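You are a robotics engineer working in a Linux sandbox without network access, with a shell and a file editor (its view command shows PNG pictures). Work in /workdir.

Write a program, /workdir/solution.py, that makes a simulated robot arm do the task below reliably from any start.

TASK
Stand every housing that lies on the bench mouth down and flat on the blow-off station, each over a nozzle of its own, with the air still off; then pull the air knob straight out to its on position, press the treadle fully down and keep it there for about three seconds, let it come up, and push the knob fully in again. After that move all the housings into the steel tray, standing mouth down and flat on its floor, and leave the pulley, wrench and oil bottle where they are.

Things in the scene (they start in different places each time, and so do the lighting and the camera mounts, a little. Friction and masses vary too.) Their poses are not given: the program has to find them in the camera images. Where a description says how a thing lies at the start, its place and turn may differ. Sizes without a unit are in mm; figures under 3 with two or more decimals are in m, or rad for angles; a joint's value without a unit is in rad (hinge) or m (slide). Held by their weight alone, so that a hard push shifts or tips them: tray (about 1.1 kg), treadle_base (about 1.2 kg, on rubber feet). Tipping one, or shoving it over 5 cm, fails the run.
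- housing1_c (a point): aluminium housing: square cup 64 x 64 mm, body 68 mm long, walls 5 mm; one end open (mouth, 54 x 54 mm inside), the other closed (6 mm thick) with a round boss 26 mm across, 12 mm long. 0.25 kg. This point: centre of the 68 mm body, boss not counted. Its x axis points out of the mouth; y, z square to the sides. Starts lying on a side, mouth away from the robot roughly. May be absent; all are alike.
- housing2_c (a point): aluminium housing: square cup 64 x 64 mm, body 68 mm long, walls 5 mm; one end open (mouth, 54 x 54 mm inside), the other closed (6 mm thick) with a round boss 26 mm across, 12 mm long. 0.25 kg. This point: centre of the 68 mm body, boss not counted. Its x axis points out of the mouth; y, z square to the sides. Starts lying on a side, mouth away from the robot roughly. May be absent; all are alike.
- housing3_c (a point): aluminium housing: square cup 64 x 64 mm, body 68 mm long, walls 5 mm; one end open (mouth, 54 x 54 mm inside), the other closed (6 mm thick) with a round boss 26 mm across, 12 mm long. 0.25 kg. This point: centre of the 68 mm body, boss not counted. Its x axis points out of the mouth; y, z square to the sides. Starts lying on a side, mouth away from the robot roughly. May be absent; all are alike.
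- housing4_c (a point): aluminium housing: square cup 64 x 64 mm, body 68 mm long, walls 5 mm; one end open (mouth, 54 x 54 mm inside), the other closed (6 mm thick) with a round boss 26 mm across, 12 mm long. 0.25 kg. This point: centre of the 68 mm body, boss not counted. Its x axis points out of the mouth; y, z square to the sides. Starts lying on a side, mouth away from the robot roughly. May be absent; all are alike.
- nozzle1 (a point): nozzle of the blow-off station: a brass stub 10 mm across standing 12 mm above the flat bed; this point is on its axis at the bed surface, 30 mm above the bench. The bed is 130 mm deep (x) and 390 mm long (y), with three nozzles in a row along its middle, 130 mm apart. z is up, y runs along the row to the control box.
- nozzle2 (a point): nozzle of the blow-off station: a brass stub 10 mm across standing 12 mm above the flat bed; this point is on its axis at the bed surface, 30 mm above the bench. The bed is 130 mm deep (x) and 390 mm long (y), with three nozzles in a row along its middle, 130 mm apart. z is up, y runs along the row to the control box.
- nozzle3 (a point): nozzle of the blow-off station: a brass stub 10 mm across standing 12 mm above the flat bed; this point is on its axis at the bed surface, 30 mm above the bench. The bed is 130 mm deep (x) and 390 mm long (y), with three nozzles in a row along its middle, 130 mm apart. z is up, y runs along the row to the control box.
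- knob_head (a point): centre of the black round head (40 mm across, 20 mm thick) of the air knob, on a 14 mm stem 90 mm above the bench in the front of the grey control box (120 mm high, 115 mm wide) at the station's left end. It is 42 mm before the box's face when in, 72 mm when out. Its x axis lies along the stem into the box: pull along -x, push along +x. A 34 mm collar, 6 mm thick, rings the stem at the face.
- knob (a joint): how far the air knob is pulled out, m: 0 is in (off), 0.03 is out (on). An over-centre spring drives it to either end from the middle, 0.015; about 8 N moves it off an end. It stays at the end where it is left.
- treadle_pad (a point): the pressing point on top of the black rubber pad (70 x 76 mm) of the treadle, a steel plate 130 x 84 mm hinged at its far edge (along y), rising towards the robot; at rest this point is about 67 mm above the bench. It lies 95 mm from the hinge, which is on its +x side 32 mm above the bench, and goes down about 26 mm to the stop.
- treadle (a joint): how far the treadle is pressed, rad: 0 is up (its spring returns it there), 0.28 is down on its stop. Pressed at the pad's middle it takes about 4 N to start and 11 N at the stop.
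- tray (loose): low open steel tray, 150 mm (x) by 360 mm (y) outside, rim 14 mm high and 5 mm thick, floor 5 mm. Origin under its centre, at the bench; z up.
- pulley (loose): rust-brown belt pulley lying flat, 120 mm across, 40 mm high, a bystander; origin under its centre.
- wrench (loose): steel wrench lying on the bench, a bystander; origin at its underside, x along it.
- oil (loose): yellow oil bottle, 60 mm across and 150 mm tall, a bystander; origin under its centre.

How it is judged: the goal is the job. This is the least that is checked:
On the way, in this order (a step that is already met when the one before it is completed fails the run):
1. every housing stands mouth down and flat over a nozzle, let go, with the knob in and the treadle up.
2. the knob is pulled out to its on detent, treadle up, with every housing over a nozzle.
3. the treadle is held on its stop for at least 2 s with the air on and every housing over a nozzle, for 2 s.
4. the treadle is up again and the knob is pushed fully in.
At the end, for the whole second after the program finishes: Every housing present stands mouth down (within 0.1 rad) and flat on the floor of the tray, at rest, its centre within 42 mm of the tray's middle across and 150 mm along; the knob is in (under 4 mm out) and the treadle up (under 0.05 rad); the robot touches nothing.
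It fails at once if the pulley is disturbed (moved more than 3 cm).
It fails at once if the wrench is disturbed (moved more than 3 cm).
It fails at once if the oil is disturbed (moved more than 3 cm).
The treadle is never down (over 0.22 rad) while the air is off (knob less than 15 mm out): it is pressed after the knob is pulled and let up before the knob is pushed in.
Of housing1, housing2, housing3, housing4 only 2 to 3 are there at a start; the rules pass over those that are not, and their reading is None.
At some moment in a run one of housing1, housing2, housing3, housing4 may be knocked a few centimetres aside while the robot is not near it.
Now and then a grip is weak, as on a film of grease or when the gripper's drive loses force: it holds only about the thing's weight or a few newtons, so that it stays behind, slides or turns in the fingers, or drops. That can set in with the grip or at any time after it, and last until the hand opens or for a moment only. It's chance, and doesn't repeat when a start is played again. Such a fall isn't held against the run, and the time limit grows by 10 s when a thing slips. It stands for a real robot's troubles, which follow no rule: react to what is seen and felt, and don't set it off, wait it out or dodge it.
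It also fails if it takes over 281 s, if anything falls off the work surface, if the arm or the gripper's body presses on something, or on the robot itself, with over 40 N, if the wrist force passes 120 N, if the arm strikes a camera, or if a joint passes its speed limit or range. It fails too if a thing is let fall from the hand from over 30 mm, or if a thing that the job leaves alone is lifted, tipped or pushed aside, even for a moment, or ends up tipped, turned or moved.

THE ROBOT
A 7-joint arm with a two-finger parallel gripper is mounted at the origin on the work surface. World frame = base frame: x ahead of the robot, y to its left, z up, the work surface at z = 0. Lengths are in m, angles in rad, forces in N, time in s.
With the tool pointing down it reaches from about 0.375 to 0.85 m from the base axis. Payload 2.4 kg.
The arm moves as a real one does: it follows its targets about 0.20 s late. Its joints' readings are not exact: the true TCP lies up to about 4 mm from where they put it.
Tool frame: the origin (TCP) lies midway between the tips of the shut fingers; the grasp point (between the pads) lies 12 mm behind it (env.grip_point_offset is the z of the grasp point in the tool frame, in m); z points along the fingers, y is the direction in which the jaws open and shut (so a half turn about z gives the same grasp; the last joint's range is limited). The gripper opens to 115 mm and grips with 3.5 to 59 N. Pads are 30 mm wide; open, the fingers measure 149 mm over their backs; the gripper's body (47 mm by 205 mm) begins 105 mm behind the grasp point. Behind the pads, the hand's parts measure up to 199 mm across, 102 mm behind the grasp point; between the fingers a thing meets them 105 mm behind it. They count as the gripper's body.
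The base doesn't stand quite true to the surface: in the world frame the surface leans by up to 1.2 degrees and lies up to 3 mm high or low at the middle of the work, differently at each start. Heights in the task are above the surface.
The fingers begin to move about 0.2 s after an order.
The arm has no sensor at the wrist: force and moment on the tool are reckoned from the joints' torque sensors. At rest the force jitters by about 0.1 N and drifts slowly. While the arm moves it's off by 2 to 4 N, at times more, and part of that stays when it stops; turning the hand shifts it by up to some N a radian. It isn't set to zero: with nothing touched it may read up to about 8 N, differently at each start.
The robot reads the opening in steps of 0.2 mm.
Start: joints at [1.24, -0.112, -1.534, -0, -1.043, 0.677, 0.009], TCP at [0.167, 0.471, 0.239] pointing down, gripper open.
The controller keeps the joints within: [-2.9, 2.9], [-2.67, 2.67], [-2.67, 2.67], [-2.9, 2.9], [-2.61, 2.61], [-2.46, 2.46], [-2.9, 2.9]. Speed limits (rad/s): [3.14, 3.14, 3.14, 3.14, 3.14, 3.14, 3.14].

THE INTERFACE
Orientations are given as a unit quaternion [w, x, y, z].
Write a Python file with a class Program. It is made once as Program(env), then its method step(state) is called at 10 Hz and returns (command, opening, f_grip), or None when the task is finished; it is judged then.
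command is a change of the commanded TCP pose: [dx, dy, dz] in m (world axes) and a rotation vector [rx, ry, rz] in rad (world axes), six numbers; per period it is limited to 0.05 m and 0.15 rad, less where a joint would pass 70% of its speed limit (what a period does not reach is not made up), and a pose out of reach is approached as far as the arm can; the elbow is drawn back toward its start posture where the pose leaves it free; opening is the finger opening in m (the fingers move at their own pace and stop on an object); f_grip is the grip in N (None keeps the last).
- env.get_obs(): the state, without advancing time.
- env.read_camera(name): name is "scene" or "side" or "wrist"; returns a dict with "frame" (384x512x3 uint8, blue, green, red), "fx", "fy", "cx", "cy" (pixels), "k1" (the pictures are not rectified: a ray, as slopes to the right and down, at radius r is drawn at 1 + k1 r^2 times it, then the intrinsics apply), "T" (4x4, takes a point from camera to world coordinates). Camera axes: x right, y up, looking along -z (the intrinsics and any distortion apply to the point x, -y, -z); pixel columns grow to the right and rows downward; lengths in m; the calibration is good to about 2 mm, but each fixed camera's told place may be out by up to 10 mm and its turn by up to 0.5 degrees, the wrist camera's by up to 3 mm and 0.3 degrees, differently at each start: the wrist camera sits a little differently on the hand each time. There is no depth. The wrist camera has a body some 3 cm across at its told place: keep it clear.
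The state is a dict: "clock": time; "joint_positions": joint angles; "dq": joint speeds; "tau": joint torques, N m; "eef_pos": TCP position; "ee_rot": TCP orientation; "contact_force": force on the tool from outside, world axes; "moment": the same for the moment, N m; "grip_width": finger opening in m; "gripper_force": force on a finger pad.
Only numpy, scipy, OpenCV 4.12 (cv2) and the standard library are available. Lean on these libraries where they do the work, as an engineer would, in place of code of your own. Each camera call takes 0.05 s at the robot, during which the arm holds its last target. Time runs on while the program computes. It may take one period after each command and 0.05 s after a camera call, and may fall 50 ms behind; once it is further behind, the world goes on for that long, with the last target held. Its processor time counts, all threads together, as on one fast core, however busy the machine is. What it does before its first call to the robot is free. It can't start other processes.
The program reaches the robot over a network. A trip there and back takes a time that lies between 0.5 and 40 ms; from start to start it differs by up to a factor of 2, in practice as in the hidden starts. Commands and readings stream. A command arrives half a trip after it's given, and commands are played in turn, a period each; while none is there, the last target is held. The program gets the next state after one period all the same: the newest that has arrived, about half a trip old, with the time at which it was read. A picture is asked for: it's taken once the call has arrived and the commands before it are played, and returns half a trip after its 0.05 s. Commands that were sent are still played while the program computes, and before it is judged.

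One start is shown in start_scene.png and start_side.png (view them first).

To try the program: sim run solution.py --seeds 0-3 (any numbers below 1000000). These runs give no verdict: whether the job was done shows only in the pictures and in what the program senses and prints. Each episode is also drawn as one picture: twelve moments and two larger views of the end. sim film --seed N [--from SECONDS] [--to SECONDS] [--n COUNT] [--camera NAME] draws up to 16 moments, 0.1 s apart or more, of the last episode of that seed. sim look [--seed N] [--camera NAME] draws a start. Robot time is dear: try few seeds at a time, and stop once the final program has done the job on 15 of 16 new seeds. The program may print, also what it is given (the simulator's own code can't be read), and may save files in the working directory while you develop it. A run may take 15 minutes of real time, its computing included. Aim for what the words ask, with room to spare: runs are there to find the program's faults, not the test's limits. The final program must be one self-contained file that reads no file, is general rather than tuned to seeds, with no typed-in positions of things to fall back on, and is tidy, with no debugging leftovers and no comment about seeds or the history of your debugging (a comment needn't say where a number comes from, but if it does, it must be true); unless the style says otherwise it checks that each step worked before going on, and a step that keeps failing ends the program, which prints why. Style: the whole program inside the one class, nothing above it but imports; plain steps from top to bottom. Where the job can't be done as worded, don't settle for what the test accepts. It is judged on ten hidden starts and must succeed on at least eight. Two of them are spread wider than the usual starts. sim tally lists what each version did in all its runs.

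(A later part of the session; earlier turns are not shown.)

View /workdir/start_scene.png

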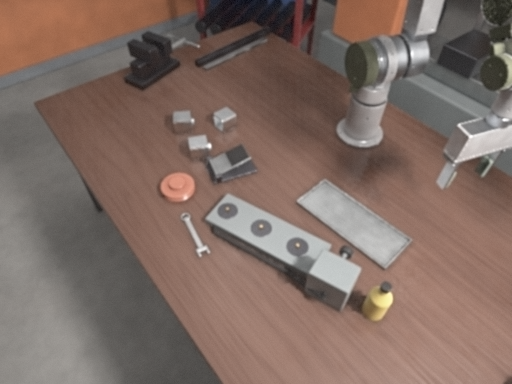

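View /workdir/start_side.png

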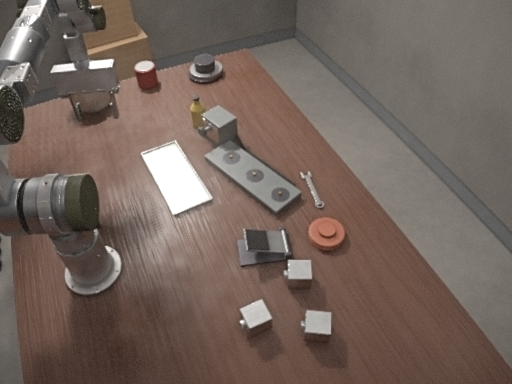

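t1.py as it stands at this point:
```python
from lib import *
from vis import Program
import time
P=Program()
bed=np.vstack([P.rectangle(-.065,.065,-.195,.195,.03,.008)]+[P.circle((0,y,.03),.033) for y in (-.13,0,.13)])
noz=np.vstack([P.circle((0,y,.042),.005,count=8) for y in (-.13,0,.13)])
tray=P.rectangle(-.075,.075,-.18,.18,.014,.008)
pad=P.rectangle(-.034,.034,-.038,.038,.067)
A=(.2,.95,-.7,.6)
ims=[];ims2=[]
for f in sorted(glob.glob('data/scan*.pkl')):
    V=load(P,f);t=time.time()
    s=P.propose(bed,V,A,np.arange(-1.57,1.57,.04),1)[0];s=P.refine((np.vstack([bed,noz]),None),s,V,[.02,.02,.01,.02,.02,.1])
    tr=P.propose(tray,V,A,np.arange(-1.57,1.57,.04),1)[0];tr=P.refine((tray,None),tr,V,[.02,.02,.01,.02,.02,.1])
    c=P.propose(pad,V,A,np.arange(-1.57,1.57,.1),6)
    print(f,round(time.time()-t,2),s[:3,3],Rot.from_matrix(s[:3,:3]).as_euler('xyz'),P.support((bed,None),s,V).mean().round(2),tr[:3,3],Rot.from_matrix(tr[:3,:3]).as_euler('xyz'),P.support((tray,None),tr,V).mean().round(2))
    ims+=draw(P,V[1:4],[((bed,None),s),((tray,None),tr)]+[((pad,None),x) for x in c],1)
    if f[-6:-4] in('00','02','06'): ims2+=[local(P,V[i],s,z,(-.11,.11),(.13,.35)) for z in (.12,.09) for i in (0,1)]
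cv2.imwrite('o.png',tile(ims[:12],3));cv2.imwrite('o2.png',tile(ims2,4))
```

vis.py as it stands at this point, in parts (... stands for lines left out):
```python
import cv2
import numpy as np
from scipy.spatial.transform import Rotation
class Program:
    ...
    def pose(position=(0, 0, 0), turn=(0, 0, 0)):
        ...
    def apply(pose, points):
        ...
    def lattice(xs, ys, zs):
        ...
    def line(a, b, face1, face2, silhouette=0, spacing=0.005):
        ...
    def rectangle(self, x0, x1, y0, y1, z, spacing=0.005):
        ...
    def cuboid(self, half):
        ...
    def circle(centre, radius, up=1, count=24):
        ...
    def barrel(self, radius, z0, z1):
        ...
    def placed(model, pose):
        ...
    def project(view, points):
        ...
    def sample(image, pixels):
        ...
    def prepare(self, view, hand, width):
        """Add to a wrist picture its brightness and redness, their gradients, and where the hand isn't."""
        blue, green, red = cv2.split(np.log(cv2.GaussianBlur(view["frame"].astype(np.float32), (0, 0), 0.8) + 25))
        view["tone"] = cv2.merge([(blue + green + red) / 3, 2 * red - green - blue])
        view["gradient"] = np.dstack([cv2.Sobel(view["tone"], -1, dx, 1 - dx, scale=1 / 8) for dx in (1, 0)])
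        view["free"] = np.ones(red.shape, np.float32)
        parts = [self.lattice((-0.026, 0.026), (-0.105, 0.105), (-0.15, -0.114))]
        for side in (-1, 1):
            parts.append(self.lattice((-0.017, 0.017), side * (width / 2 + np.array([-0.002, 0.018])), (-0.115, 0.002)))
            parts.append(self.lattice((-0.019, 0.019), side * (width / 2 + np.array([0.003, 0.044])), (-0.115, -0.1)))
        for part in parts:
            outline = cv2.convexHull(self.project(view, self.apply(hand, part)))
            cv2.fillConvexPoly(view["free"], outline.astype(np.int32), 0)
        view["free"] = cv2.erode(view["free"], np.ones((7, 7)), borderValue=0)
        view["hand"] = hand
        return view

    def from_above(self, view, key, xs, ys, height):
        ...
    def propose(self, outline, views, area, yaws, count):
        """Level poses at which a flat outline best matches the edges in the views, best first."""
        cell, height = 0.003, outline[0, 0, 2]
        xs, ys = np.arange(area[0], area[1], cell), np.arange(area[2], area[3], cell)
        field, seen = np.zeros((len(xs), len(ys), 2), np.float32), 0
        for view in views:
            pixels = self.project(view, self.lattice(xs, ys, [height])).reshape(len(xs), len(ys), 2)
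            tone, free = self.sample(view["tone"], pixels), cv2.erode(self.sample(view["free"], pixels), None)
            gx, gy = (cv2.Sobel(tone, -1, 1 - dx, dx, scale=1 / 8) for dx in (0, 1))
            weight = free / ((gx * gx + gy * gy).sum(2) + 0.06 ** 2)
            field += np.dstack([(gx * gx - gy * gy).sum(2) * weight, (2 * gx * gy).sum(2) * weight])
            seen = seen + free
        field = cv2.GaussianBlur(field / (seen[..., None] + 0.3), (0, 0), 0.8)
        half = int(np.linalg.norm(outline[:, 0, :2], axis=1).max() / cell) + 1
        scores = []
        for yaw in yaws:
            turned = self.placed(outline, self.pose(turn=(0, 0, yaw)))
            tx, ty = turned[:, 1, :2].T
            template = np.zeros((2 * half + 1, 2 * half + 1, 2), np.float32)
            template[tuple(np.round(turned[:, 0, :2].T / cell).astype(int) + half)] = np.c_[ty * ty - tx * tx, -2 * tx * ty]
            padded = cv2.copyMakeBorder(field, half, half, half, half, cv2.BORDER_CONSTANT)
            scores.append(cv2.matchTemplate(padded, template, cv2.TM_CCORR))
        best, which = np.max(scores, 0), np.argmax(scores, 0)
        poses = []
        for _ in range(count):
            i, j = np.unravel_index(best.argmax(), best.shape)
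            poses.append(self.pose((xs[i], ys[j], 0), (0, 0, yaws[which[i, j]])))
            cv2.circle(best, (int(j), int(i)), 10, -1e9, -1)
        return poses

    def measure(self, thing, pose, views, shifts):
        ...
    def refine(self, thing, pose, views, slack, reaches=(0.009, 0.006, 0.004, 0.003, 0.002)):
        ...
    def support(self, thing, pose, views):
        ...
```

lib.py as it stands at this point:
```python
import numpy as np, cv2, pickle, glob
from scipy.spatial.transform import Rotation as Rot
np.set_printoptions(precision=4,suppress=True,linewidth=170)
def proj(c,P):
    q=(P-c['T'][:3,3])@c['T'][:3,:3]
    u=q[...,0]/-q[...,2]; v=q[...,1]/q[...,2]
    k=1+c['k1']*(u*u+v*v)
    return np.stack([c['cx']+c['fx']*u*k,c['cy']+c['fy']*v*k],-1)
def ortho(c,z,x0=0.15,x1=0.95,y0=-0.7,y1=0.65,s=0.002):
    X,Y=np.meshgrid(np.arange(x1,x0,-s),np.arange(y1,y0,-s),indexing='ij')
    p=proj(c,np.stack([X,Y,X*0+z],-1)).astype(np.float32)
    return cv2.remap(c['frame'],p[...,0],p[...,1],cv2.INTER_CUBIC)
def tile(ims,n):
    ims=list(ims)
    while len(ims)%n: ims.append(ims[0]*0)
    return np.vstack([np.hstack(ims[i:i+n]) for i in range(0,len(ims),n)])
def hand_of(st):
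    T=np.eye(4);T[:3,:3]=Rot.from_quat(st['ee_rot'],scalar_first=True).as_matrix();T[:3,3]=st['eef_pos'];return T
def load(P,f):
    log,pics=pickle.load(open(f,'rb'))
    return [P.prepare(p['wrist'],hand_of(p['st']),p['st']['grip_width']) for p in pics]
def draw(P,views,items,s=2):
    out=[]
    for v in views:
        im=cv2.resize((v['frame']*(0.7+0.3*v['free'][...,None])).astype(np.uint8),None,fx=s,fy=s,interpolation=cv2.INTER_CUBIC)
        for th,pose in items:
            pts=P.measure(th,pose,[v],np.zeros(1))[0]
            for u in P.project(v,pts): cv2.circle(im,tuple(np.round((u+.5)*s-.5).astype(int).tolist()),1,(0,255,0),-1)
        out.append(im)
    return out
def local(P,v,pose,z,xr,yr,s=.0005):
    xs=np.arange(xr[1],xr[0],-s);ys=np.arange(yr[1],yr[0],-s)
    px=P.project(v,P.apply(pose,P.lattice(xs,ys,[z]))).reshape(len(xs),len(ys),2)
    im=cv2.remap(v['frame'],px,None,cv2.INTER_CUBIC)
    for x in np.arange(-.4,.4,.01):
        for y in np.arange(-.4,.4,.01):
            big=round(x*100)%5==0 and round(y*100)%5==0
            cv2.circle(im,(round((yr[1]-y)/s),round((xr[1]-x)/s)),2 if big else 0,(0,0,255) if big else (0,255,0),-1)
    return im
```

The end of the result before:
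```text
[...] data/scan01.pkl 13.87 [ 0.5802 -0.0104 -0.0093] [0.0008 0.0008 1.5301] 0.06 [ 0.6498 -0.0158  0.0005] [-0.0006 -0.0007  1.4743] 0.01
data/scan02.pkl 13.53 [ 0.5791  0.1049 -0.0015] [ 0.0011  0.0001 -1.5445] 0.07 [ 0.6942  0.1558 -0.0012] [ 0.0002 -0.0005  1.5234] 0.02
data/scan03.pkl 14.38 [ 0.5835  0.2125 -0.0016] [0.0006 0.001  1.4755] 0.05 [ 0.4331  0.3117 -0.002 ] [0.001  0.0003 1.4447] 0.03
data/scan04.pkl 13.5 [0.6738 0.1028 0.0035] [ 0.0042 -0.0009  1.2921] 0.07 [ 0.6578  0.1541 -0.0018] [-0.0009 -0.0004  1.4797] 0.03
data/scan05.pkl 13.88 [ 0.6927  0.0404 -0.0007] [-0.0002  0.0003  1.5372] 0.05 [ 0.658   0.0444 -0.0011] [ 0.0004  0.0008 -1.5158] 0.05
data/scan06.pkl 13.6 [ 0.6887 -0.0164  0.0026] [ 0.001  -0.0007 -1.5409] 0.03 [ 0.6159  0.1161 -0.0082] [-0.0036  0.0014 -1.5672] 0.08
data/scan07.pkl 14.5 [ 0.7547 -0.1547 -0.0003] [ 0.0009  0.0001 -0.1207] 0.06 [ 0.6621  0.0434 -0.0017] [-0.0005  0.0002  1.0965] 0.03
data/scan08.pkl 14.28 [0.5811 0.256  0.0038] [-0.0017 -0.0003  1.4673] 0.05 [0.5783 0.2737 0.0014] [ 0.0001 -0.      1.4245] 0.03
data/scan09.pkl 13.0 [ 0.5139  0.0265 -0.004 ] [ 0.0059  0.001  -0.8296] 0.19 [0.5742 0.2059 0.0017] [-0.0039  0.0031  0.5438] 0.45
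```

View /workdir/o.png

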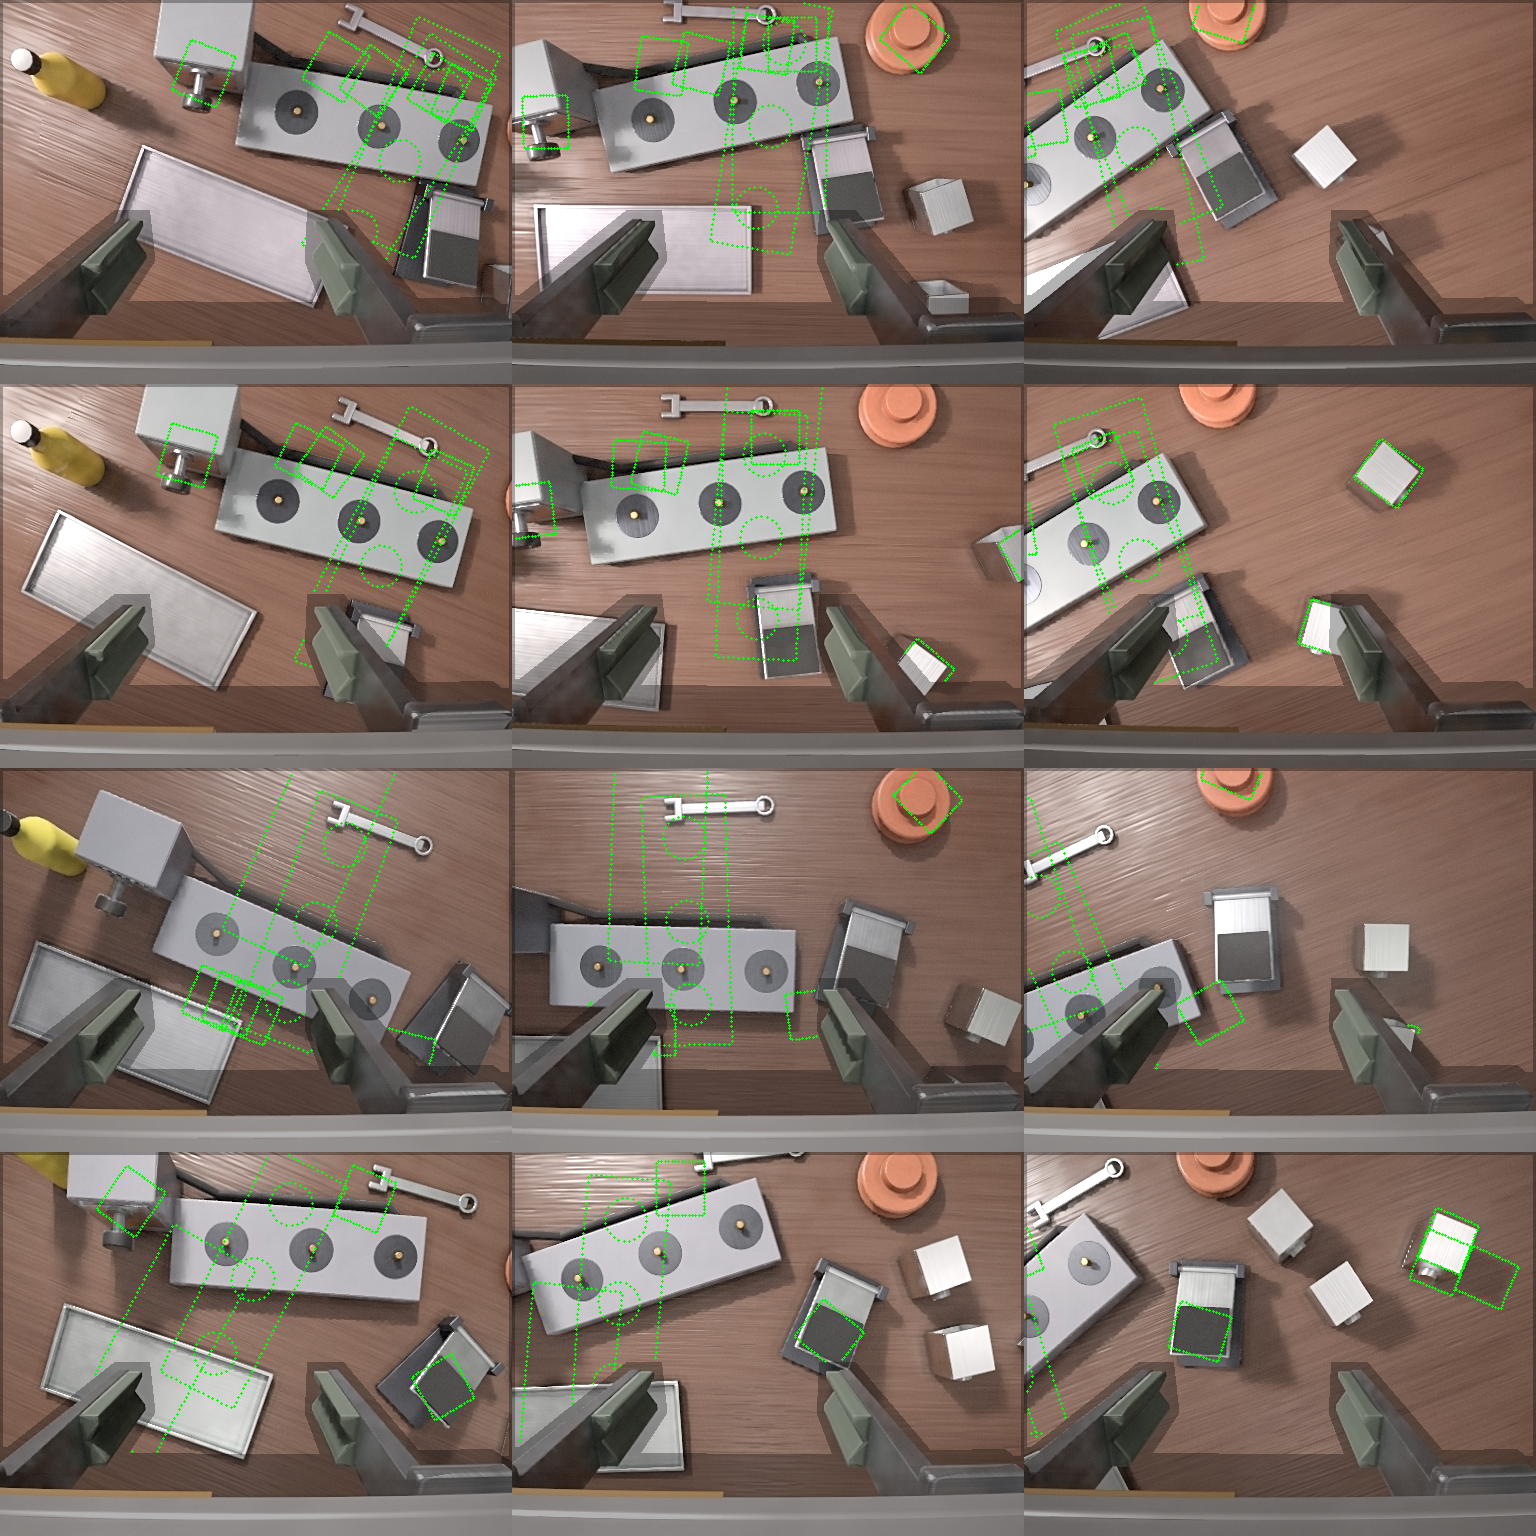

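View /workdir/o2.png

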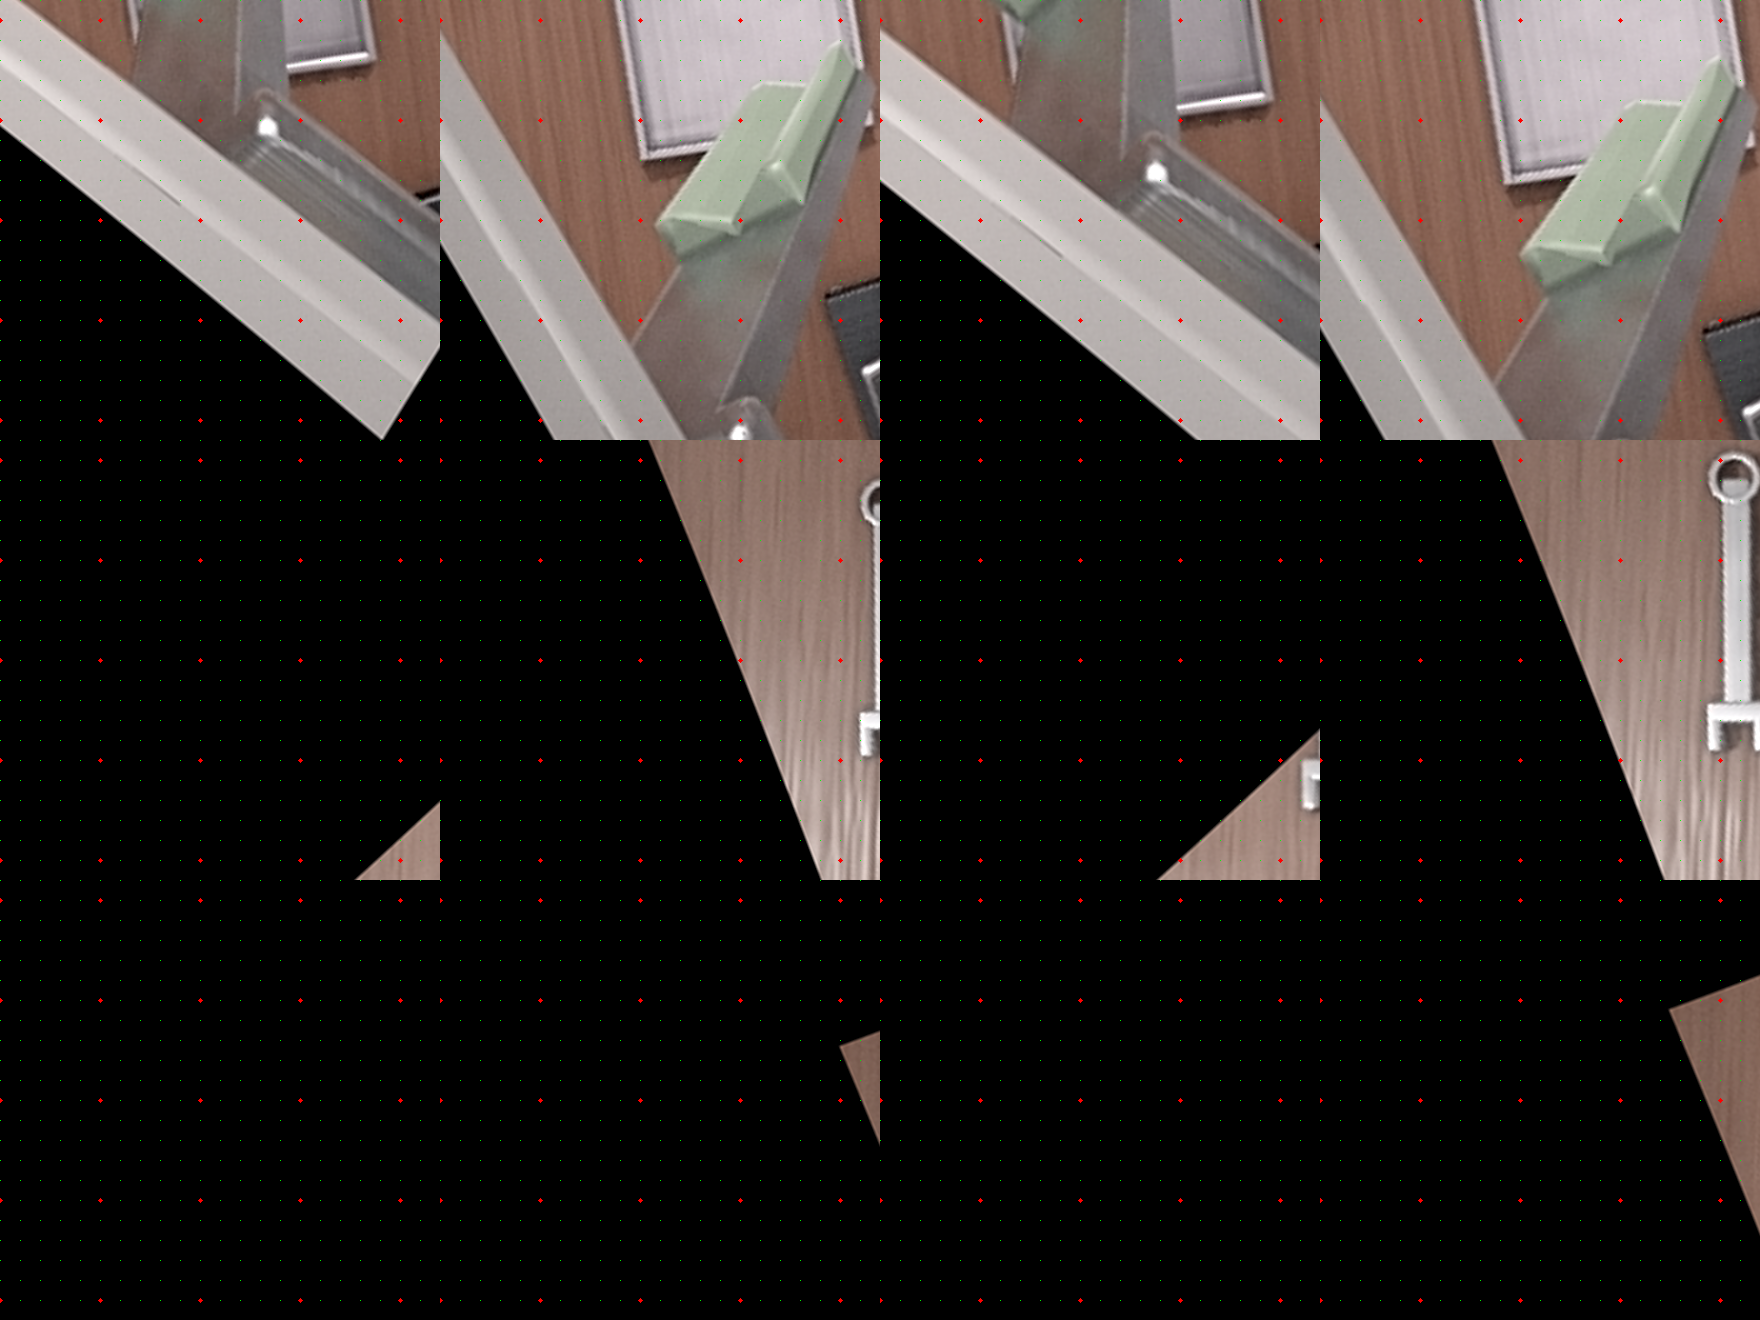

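```bash
cd /workdir; python3 - <<'E'
s=open('vis.py').read()
s=s.replace("gx, gy = (cv2.Sobel(tone, -1, 1 - dx, dx, scale=1 / 8) for dx in (0, 1))","gx, gy = (cv2.Sobel(tone, -1, dx, 1 - dx, scale=1 / 8) for dx in (0, 1))")
a=s.index("        field = cv2.GaussianBlur(field");b=s.index("        best, which")
s=s[:a]+'''        field = cv2.GaussianBlur(field / (seen[..., None] + 0.3), (0, 0), 0.8)
        size = [fft.next_fast_len(n + int(np.abs(outline[:, 0, :2]).max() / cell), True) for n in seen.shape]
        spectrum = fft.rfft2(np.moveaxis(field, 2, 0), size)
        scores = []
        for yaw in yaws:
            turned = self.placed(outline, self.pose(turn=(0, 0, yaw)))
            (i, j), (tx, ty) = np.round(turned[:, 0, :2].T / cell).astype(int), turned[:, 1, :2].T
            template = np.zeros((2, *size), np.float32)
            template[:, -i, -j] = ty * ty - tx * tx, -2 * tx * ty
            scores.append(fft.irfft2((spectrum * fft.rfft2(template)).sum(0), size)[:len(xs), :len(ys)])
'''+s[b:]
s=s.replace("from scipy.spatial","from scipy import fft\nfrom scipy.spatial")
s=s.replace("(-0.026, 0.026), (-0.105, 0.105), (-0.15, -0.114)","(-0.026, 0.026), np.linspace(-0.105, 0.105, 9), (-0.15, -0.114)")
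s=s.replace("(-0.019, 0.019), side * (width / 2 + np.array([0.003, 0.044])), (-0.115, -0.1)","(-0.017, 0.017), side * (width / 2 + np.array([0.003, 0.044])), (-0.115, -0.106)")
open('vis.py','w').write(s)
E
sed -i '1a cv2.setNumThreads(1)' lib.py; export OMP_NUM_THREADS=1 OPENBLAS_NUM_THREADS=1; python3 t1.py
```

View /workdir/o.png

View /workdir/o2.png

```text
data/scan00.pkl 2.81 [0.6552 0.0297 0.0019] [-0.0041 -0.0135  0.2172] 0.82 [ 0.4175  0.1846 -0.0073] [-0.0008  0.0081  0.0024] 0.97
data/scan01.pkl 2.69 [0.6306 0.053  0.001 ] [ 0.0067 -0.008   0.144 ] 0.84 [ 0.381   0.3324 -0.0012] [-0.0029  0.0098 -0.0975] 0.97
data/scan02.pkl 2.36 [0.5056 0.1112 0.0016] [ 0.      0.0014 -0.0175] 0.8 [0.3151 0.3338 0.0041] [0.0078 0.0122 0.0091] 0.99
data/scan03.pkl 1.78 [0.6583 0.1449 0.0043] [-0.008  -0.003   0.3113] 0.83 [ 0.3717  0.3013 -0.0009] [0.0053 0.0055 0.0541] 0.98
data/scan04.pkl 1.61 [0.6273 0.1496 0.0018] [0.0032 0.0031 0.329 ] 0.79 [0.6362 0.1558 0.0094] [-0.0121  0.0257  0.3264] 0.79
data/scan05.pkl 2.08 [ 0.6343 -0.0156  0.0004] [-0.0027  0.0073  0.132 ] 0.81 [0.3983 0.3153 0.0019] [-0.0058  0.0138 -0.0365] 0.97
data/scan06.pkl 1.87 [ 0.6082  0.0483 -0.0022] [-0.0073 -0.0068  0.1667] 0.82 [ 0.3721  0.3133 -0.0073] [-0.0005  0.0069  0.0584] 0.99
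data/scan07.pkl 2.38 [0.6497 0.1508 0.002 ] [-0.0102  0.0025  0.3529] 0.78 [ 0.3577  0.339  -0.0043] [ 0.0033  0.0076 -0.1003] 0.99
data/scan08.pkl 1.76 [0.6213 0.2027 0.0045] [0.0014 0.004  0.4268] 0.76 [0.3702 0.2834 0.004 ] [0.0173 0.0063 0.08  ] 0.98
data/scan09.pkl 2.22 [0.5694 0.2095 0.0044] [-0.0055  0.0025  0.4401] 0.82 [ 0.5809  0.2093 -0.0092] [-0.0059  0.0196  0.4393] 0.69
```

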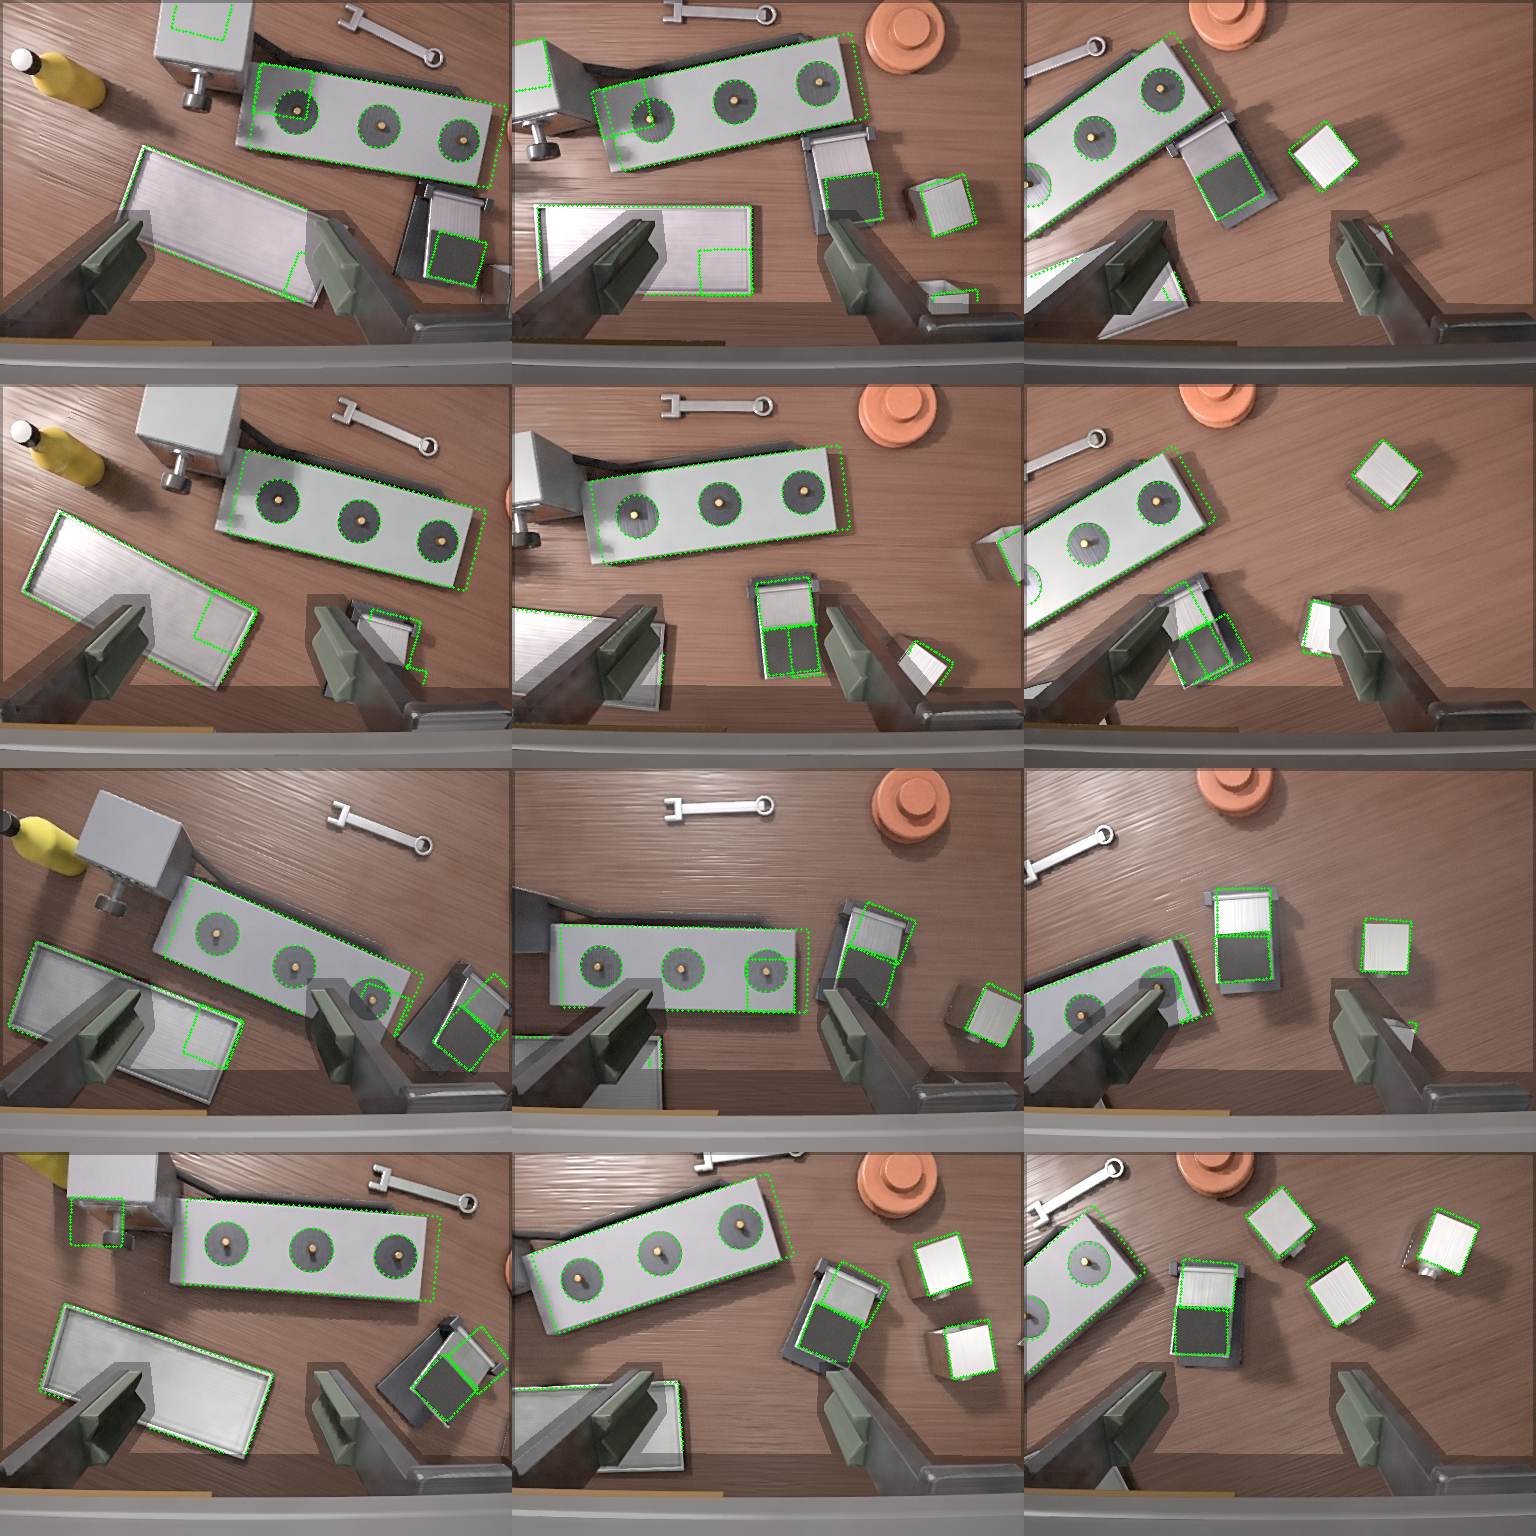

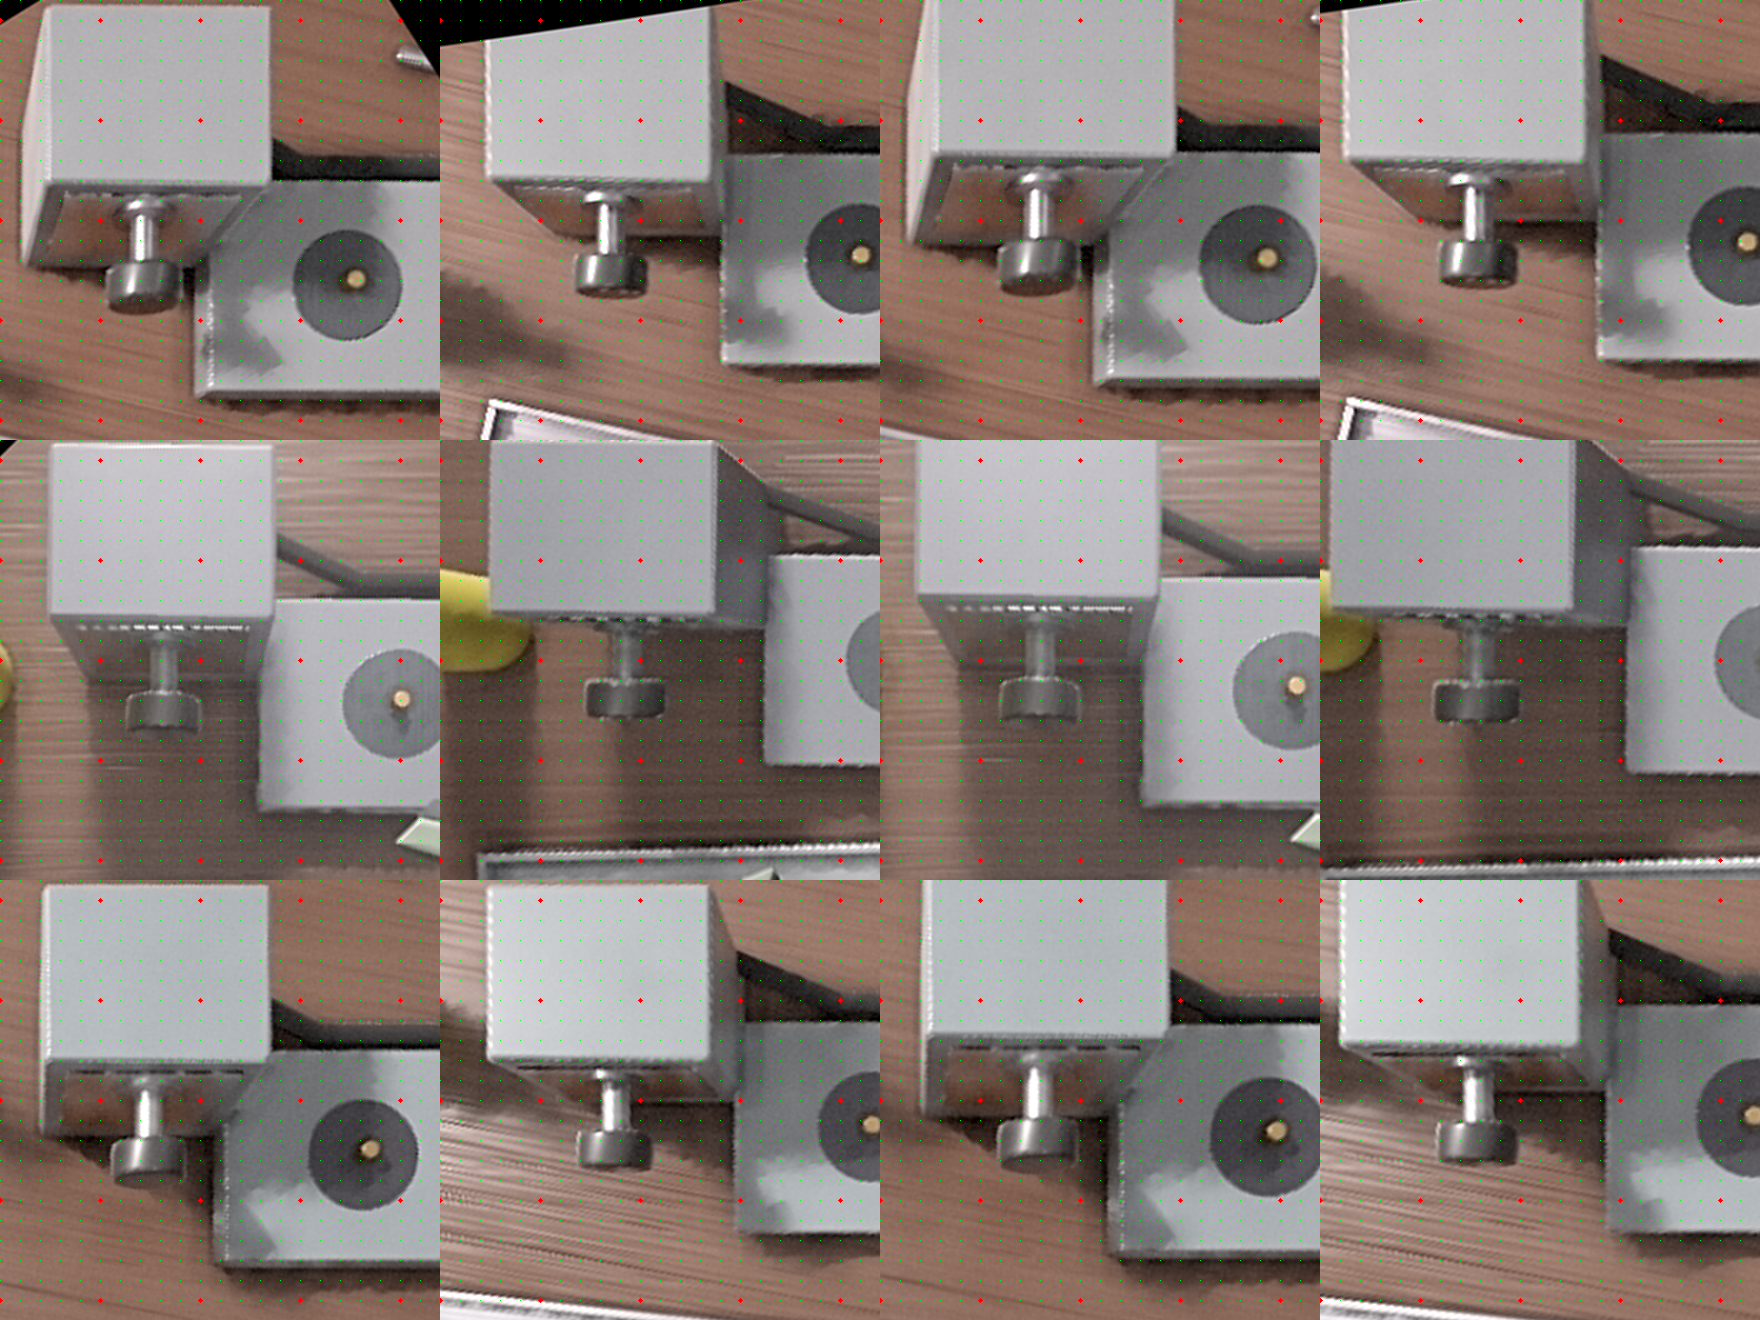

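```bash
cd /workdir; cat > t2.py <<'E'
from lib import *
from vis import Program
import time
P=Program()
pad=P.rectangle(-.034,.034,-.038,.038,.067)
slope=P.pose((0,0,.067),(0,.3,0))
tre=P.placed(np.vstack([P.rectangle(-.035,.035,-.038,.038,0)]+[P.line((.038,y,-.004),(.085,y,-.004),(0,0,1),(0,0,1)) for y in(-.042,.042)]),slope)
A=(.2,.95,-.7,.6)
ims=[];ims2=[]
for f in sorted(glob.glob('data/scan*.pkl')):
    V=load(P,f);t=time.time()
    c=P.propose(pad,V,A,np.arange(-1.57,1.57,.1),8)
    out=[]
    for x in c:
        x=P.refine((tre,None),x,V,[.02,.02,.01,.01,.01,.1]);
        pts=P.apply(x@slope,P.lattice(np.linspace(-.025,.025,5),np.linspace(-.025,.025,5),[0]))
        vals=[]
        for v in V:
            px=P.project(v,pts)[None];ok=P.sample(v['free'],px)[0]>.99
            if ok.sum()>10: vals.append(np.median(P.sample(v['tone'],px)[0][ok],0)-(np.median(v['tone'][...,0]),0))
        out.append((P.support((tre,None),x,V).mean(),x,np.median(vals,0)))
    print(f,[(round(float(a),2),b.round(2)) for a,x,b in out])
    x=max(out,key=lambda o:o[0]-o[2][0])[1];print(x[:3,3])
    ims+=[local(P,V[i],x@slope,0,(-.08,.14),(-.09,.09)) for i in (2,3)]
cv2.imwrite('o.png',tile(ims[:12],4))
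E
export OMP_NUM_THREADS=1 OPENBLAS_NUM_THREADS=1; python3 t2.py
```

View /workdir/o.png

```text
data/scan00.pkl [(0.91, array([-0.23,  0.05])), (0.49, array([0.56, 0.03])), (0.48, array([0.63, 0.03])), (0.26, array([0.35, 0.01])), (0.35, array([0.41, 0.06])), (0.28, array([-0.12,  0.01])), (0.42, array([-0.08,  0.38])), (0.39, array([0.26, 0.07]))]
[ 0.5111 -0.1438 -0.0054]
data/scan01.pkl [(0.94, array([-0.19,  0.09])), (0.46, array([0.5 , 0.04])), (0.46, array([0.59, 0.04])), (0.34, array([0.37, 0.06])), (0.39, array([-0.19,  0.09])), (0.44, array([0.35, 0.07])), (0.31, array([ 0.42, -0.01])), (0.34, array([ 0.05, -0.01]))]
[ 0.4117 -0.0554 -0.0059]
data/scan02.pkl [(0.52, array([0.6 , 0.01])), (0.48, array([0.5 , 0.01])), (0.89, array([-0.24,  0.07])), (0.49, array([0.47, 0.  ])), (0.35, array([ 0.39, -0.  ])), (0.23, array([ 0.1 , -0.02])), (0.21, array([0.23, 0.88])), (0.28, array([-0.4,  0.3]))]
[ 0.5017 -0.1644 -0.0006]
data/scan03.pkl [(0.52, array([0.6 , 0.03])), (0.52, array([0.61, 0.03])), (0.5, array([0.65, 0.03])), (0.93, array([-0.3 ,  0.05])), (0.49, array([0.43, 0.  ])), (0.34, array([-0.24,  0.4 ])), (0.41, array([0.47, 0.01])), (0.37, array([-0.32,  0.42]))]
[ 0.5367 -0.1124  0.0013]
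data/scan04.pkl [(0.51, array([ 0.55, -0.01])), (0.5, array([ 0.48, -0.01])), (0.46, array([ 0.56, -0.01])), (0.94, array([-0.08,  0.05])), (0.33, array([ 0.53, -0.  ])), (0.36, array([-0.04,  0.03])), (0.34, array([ 0.45, -0.01])), (0.27, array([-0.16,  0.57]))]
[ 0.4357  0.0638 -0.0002]
data/scan05.pkl [(0.51, array([0.57, 0.  ])), (0.93, array([-0.25,  0.05])), (0.42, array([0.51, 0.  ])), (0.4, array([ 0.41, -0.03])), (0.51, array([-0.26,  0.04])), (0.36, array([ 0.56, -0.02])), (0.26, array([0.28, 0.94])), (0.45, array([ 0.38, -0.03]))]
[ 0.4281 -0.0606 -0.0026]
data/scan06.pkl [(0.96, array([-0.2 ,  0.06])), (0.5, array([0.53, 0.04])), (0.4, array([0.58, 0.04])), (0.5, array([0.57, 0.05])), (0.36, array([0.48, 0.05])), (0.35, array([-0.29,  0.1 ])), (0.43, array([-0.06, -0.03])), (0.32, array([ 0.43, -0.04]))]
[ 0.4471 -0.0822 -0.0059]
data/scan07.pkl [(0.53, array([ 0.55, -0.02])), (0.47, array([ 0.41, -0.02])), (0.57, array([ 0.3 , -0.02])), (0.94, array([-0.08,  0.05])), (0.33, array([0.45, 0.01])), (0.3, array([0.48, 0.01])), (0.35, array([-0.03,  0.79])), (0.3, array([ 0.49, -0.02]))]
[ 0.4212 -0.0074 -0.0025]
data/scan08.pkl [(0.44, array([0.62, 0.06])), (0.85, array([0.02, 0.05])), (0.47, array([0.65, 0.06])), (0.42, array([0.55, 0.06])), (0.34, array([0.59, 0.01])), (0.4, array([-0.38,  0.26])), (0.27, array([ 0.38, -0.07])), (0.28, array([0.35, 0.98]))]
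[ 0.529  -0.0287 -0.0061]
data/scan09.pkl [(0.54, array([0.54, 0.05])), (0.53, array([0.37, 0.05])), (0.5, array([0.43, 0.05])), (0.9, array([0.04, 0.03])), (0.51, array([0.52, 0.  ])), (0.29, array([ 0.61, -0.01])), (0.37, array([-0.46,  0.59])), (0.36, array([-0.44,  0.41]))]
[ 0.4642 -0.0008  0.002 ]
```

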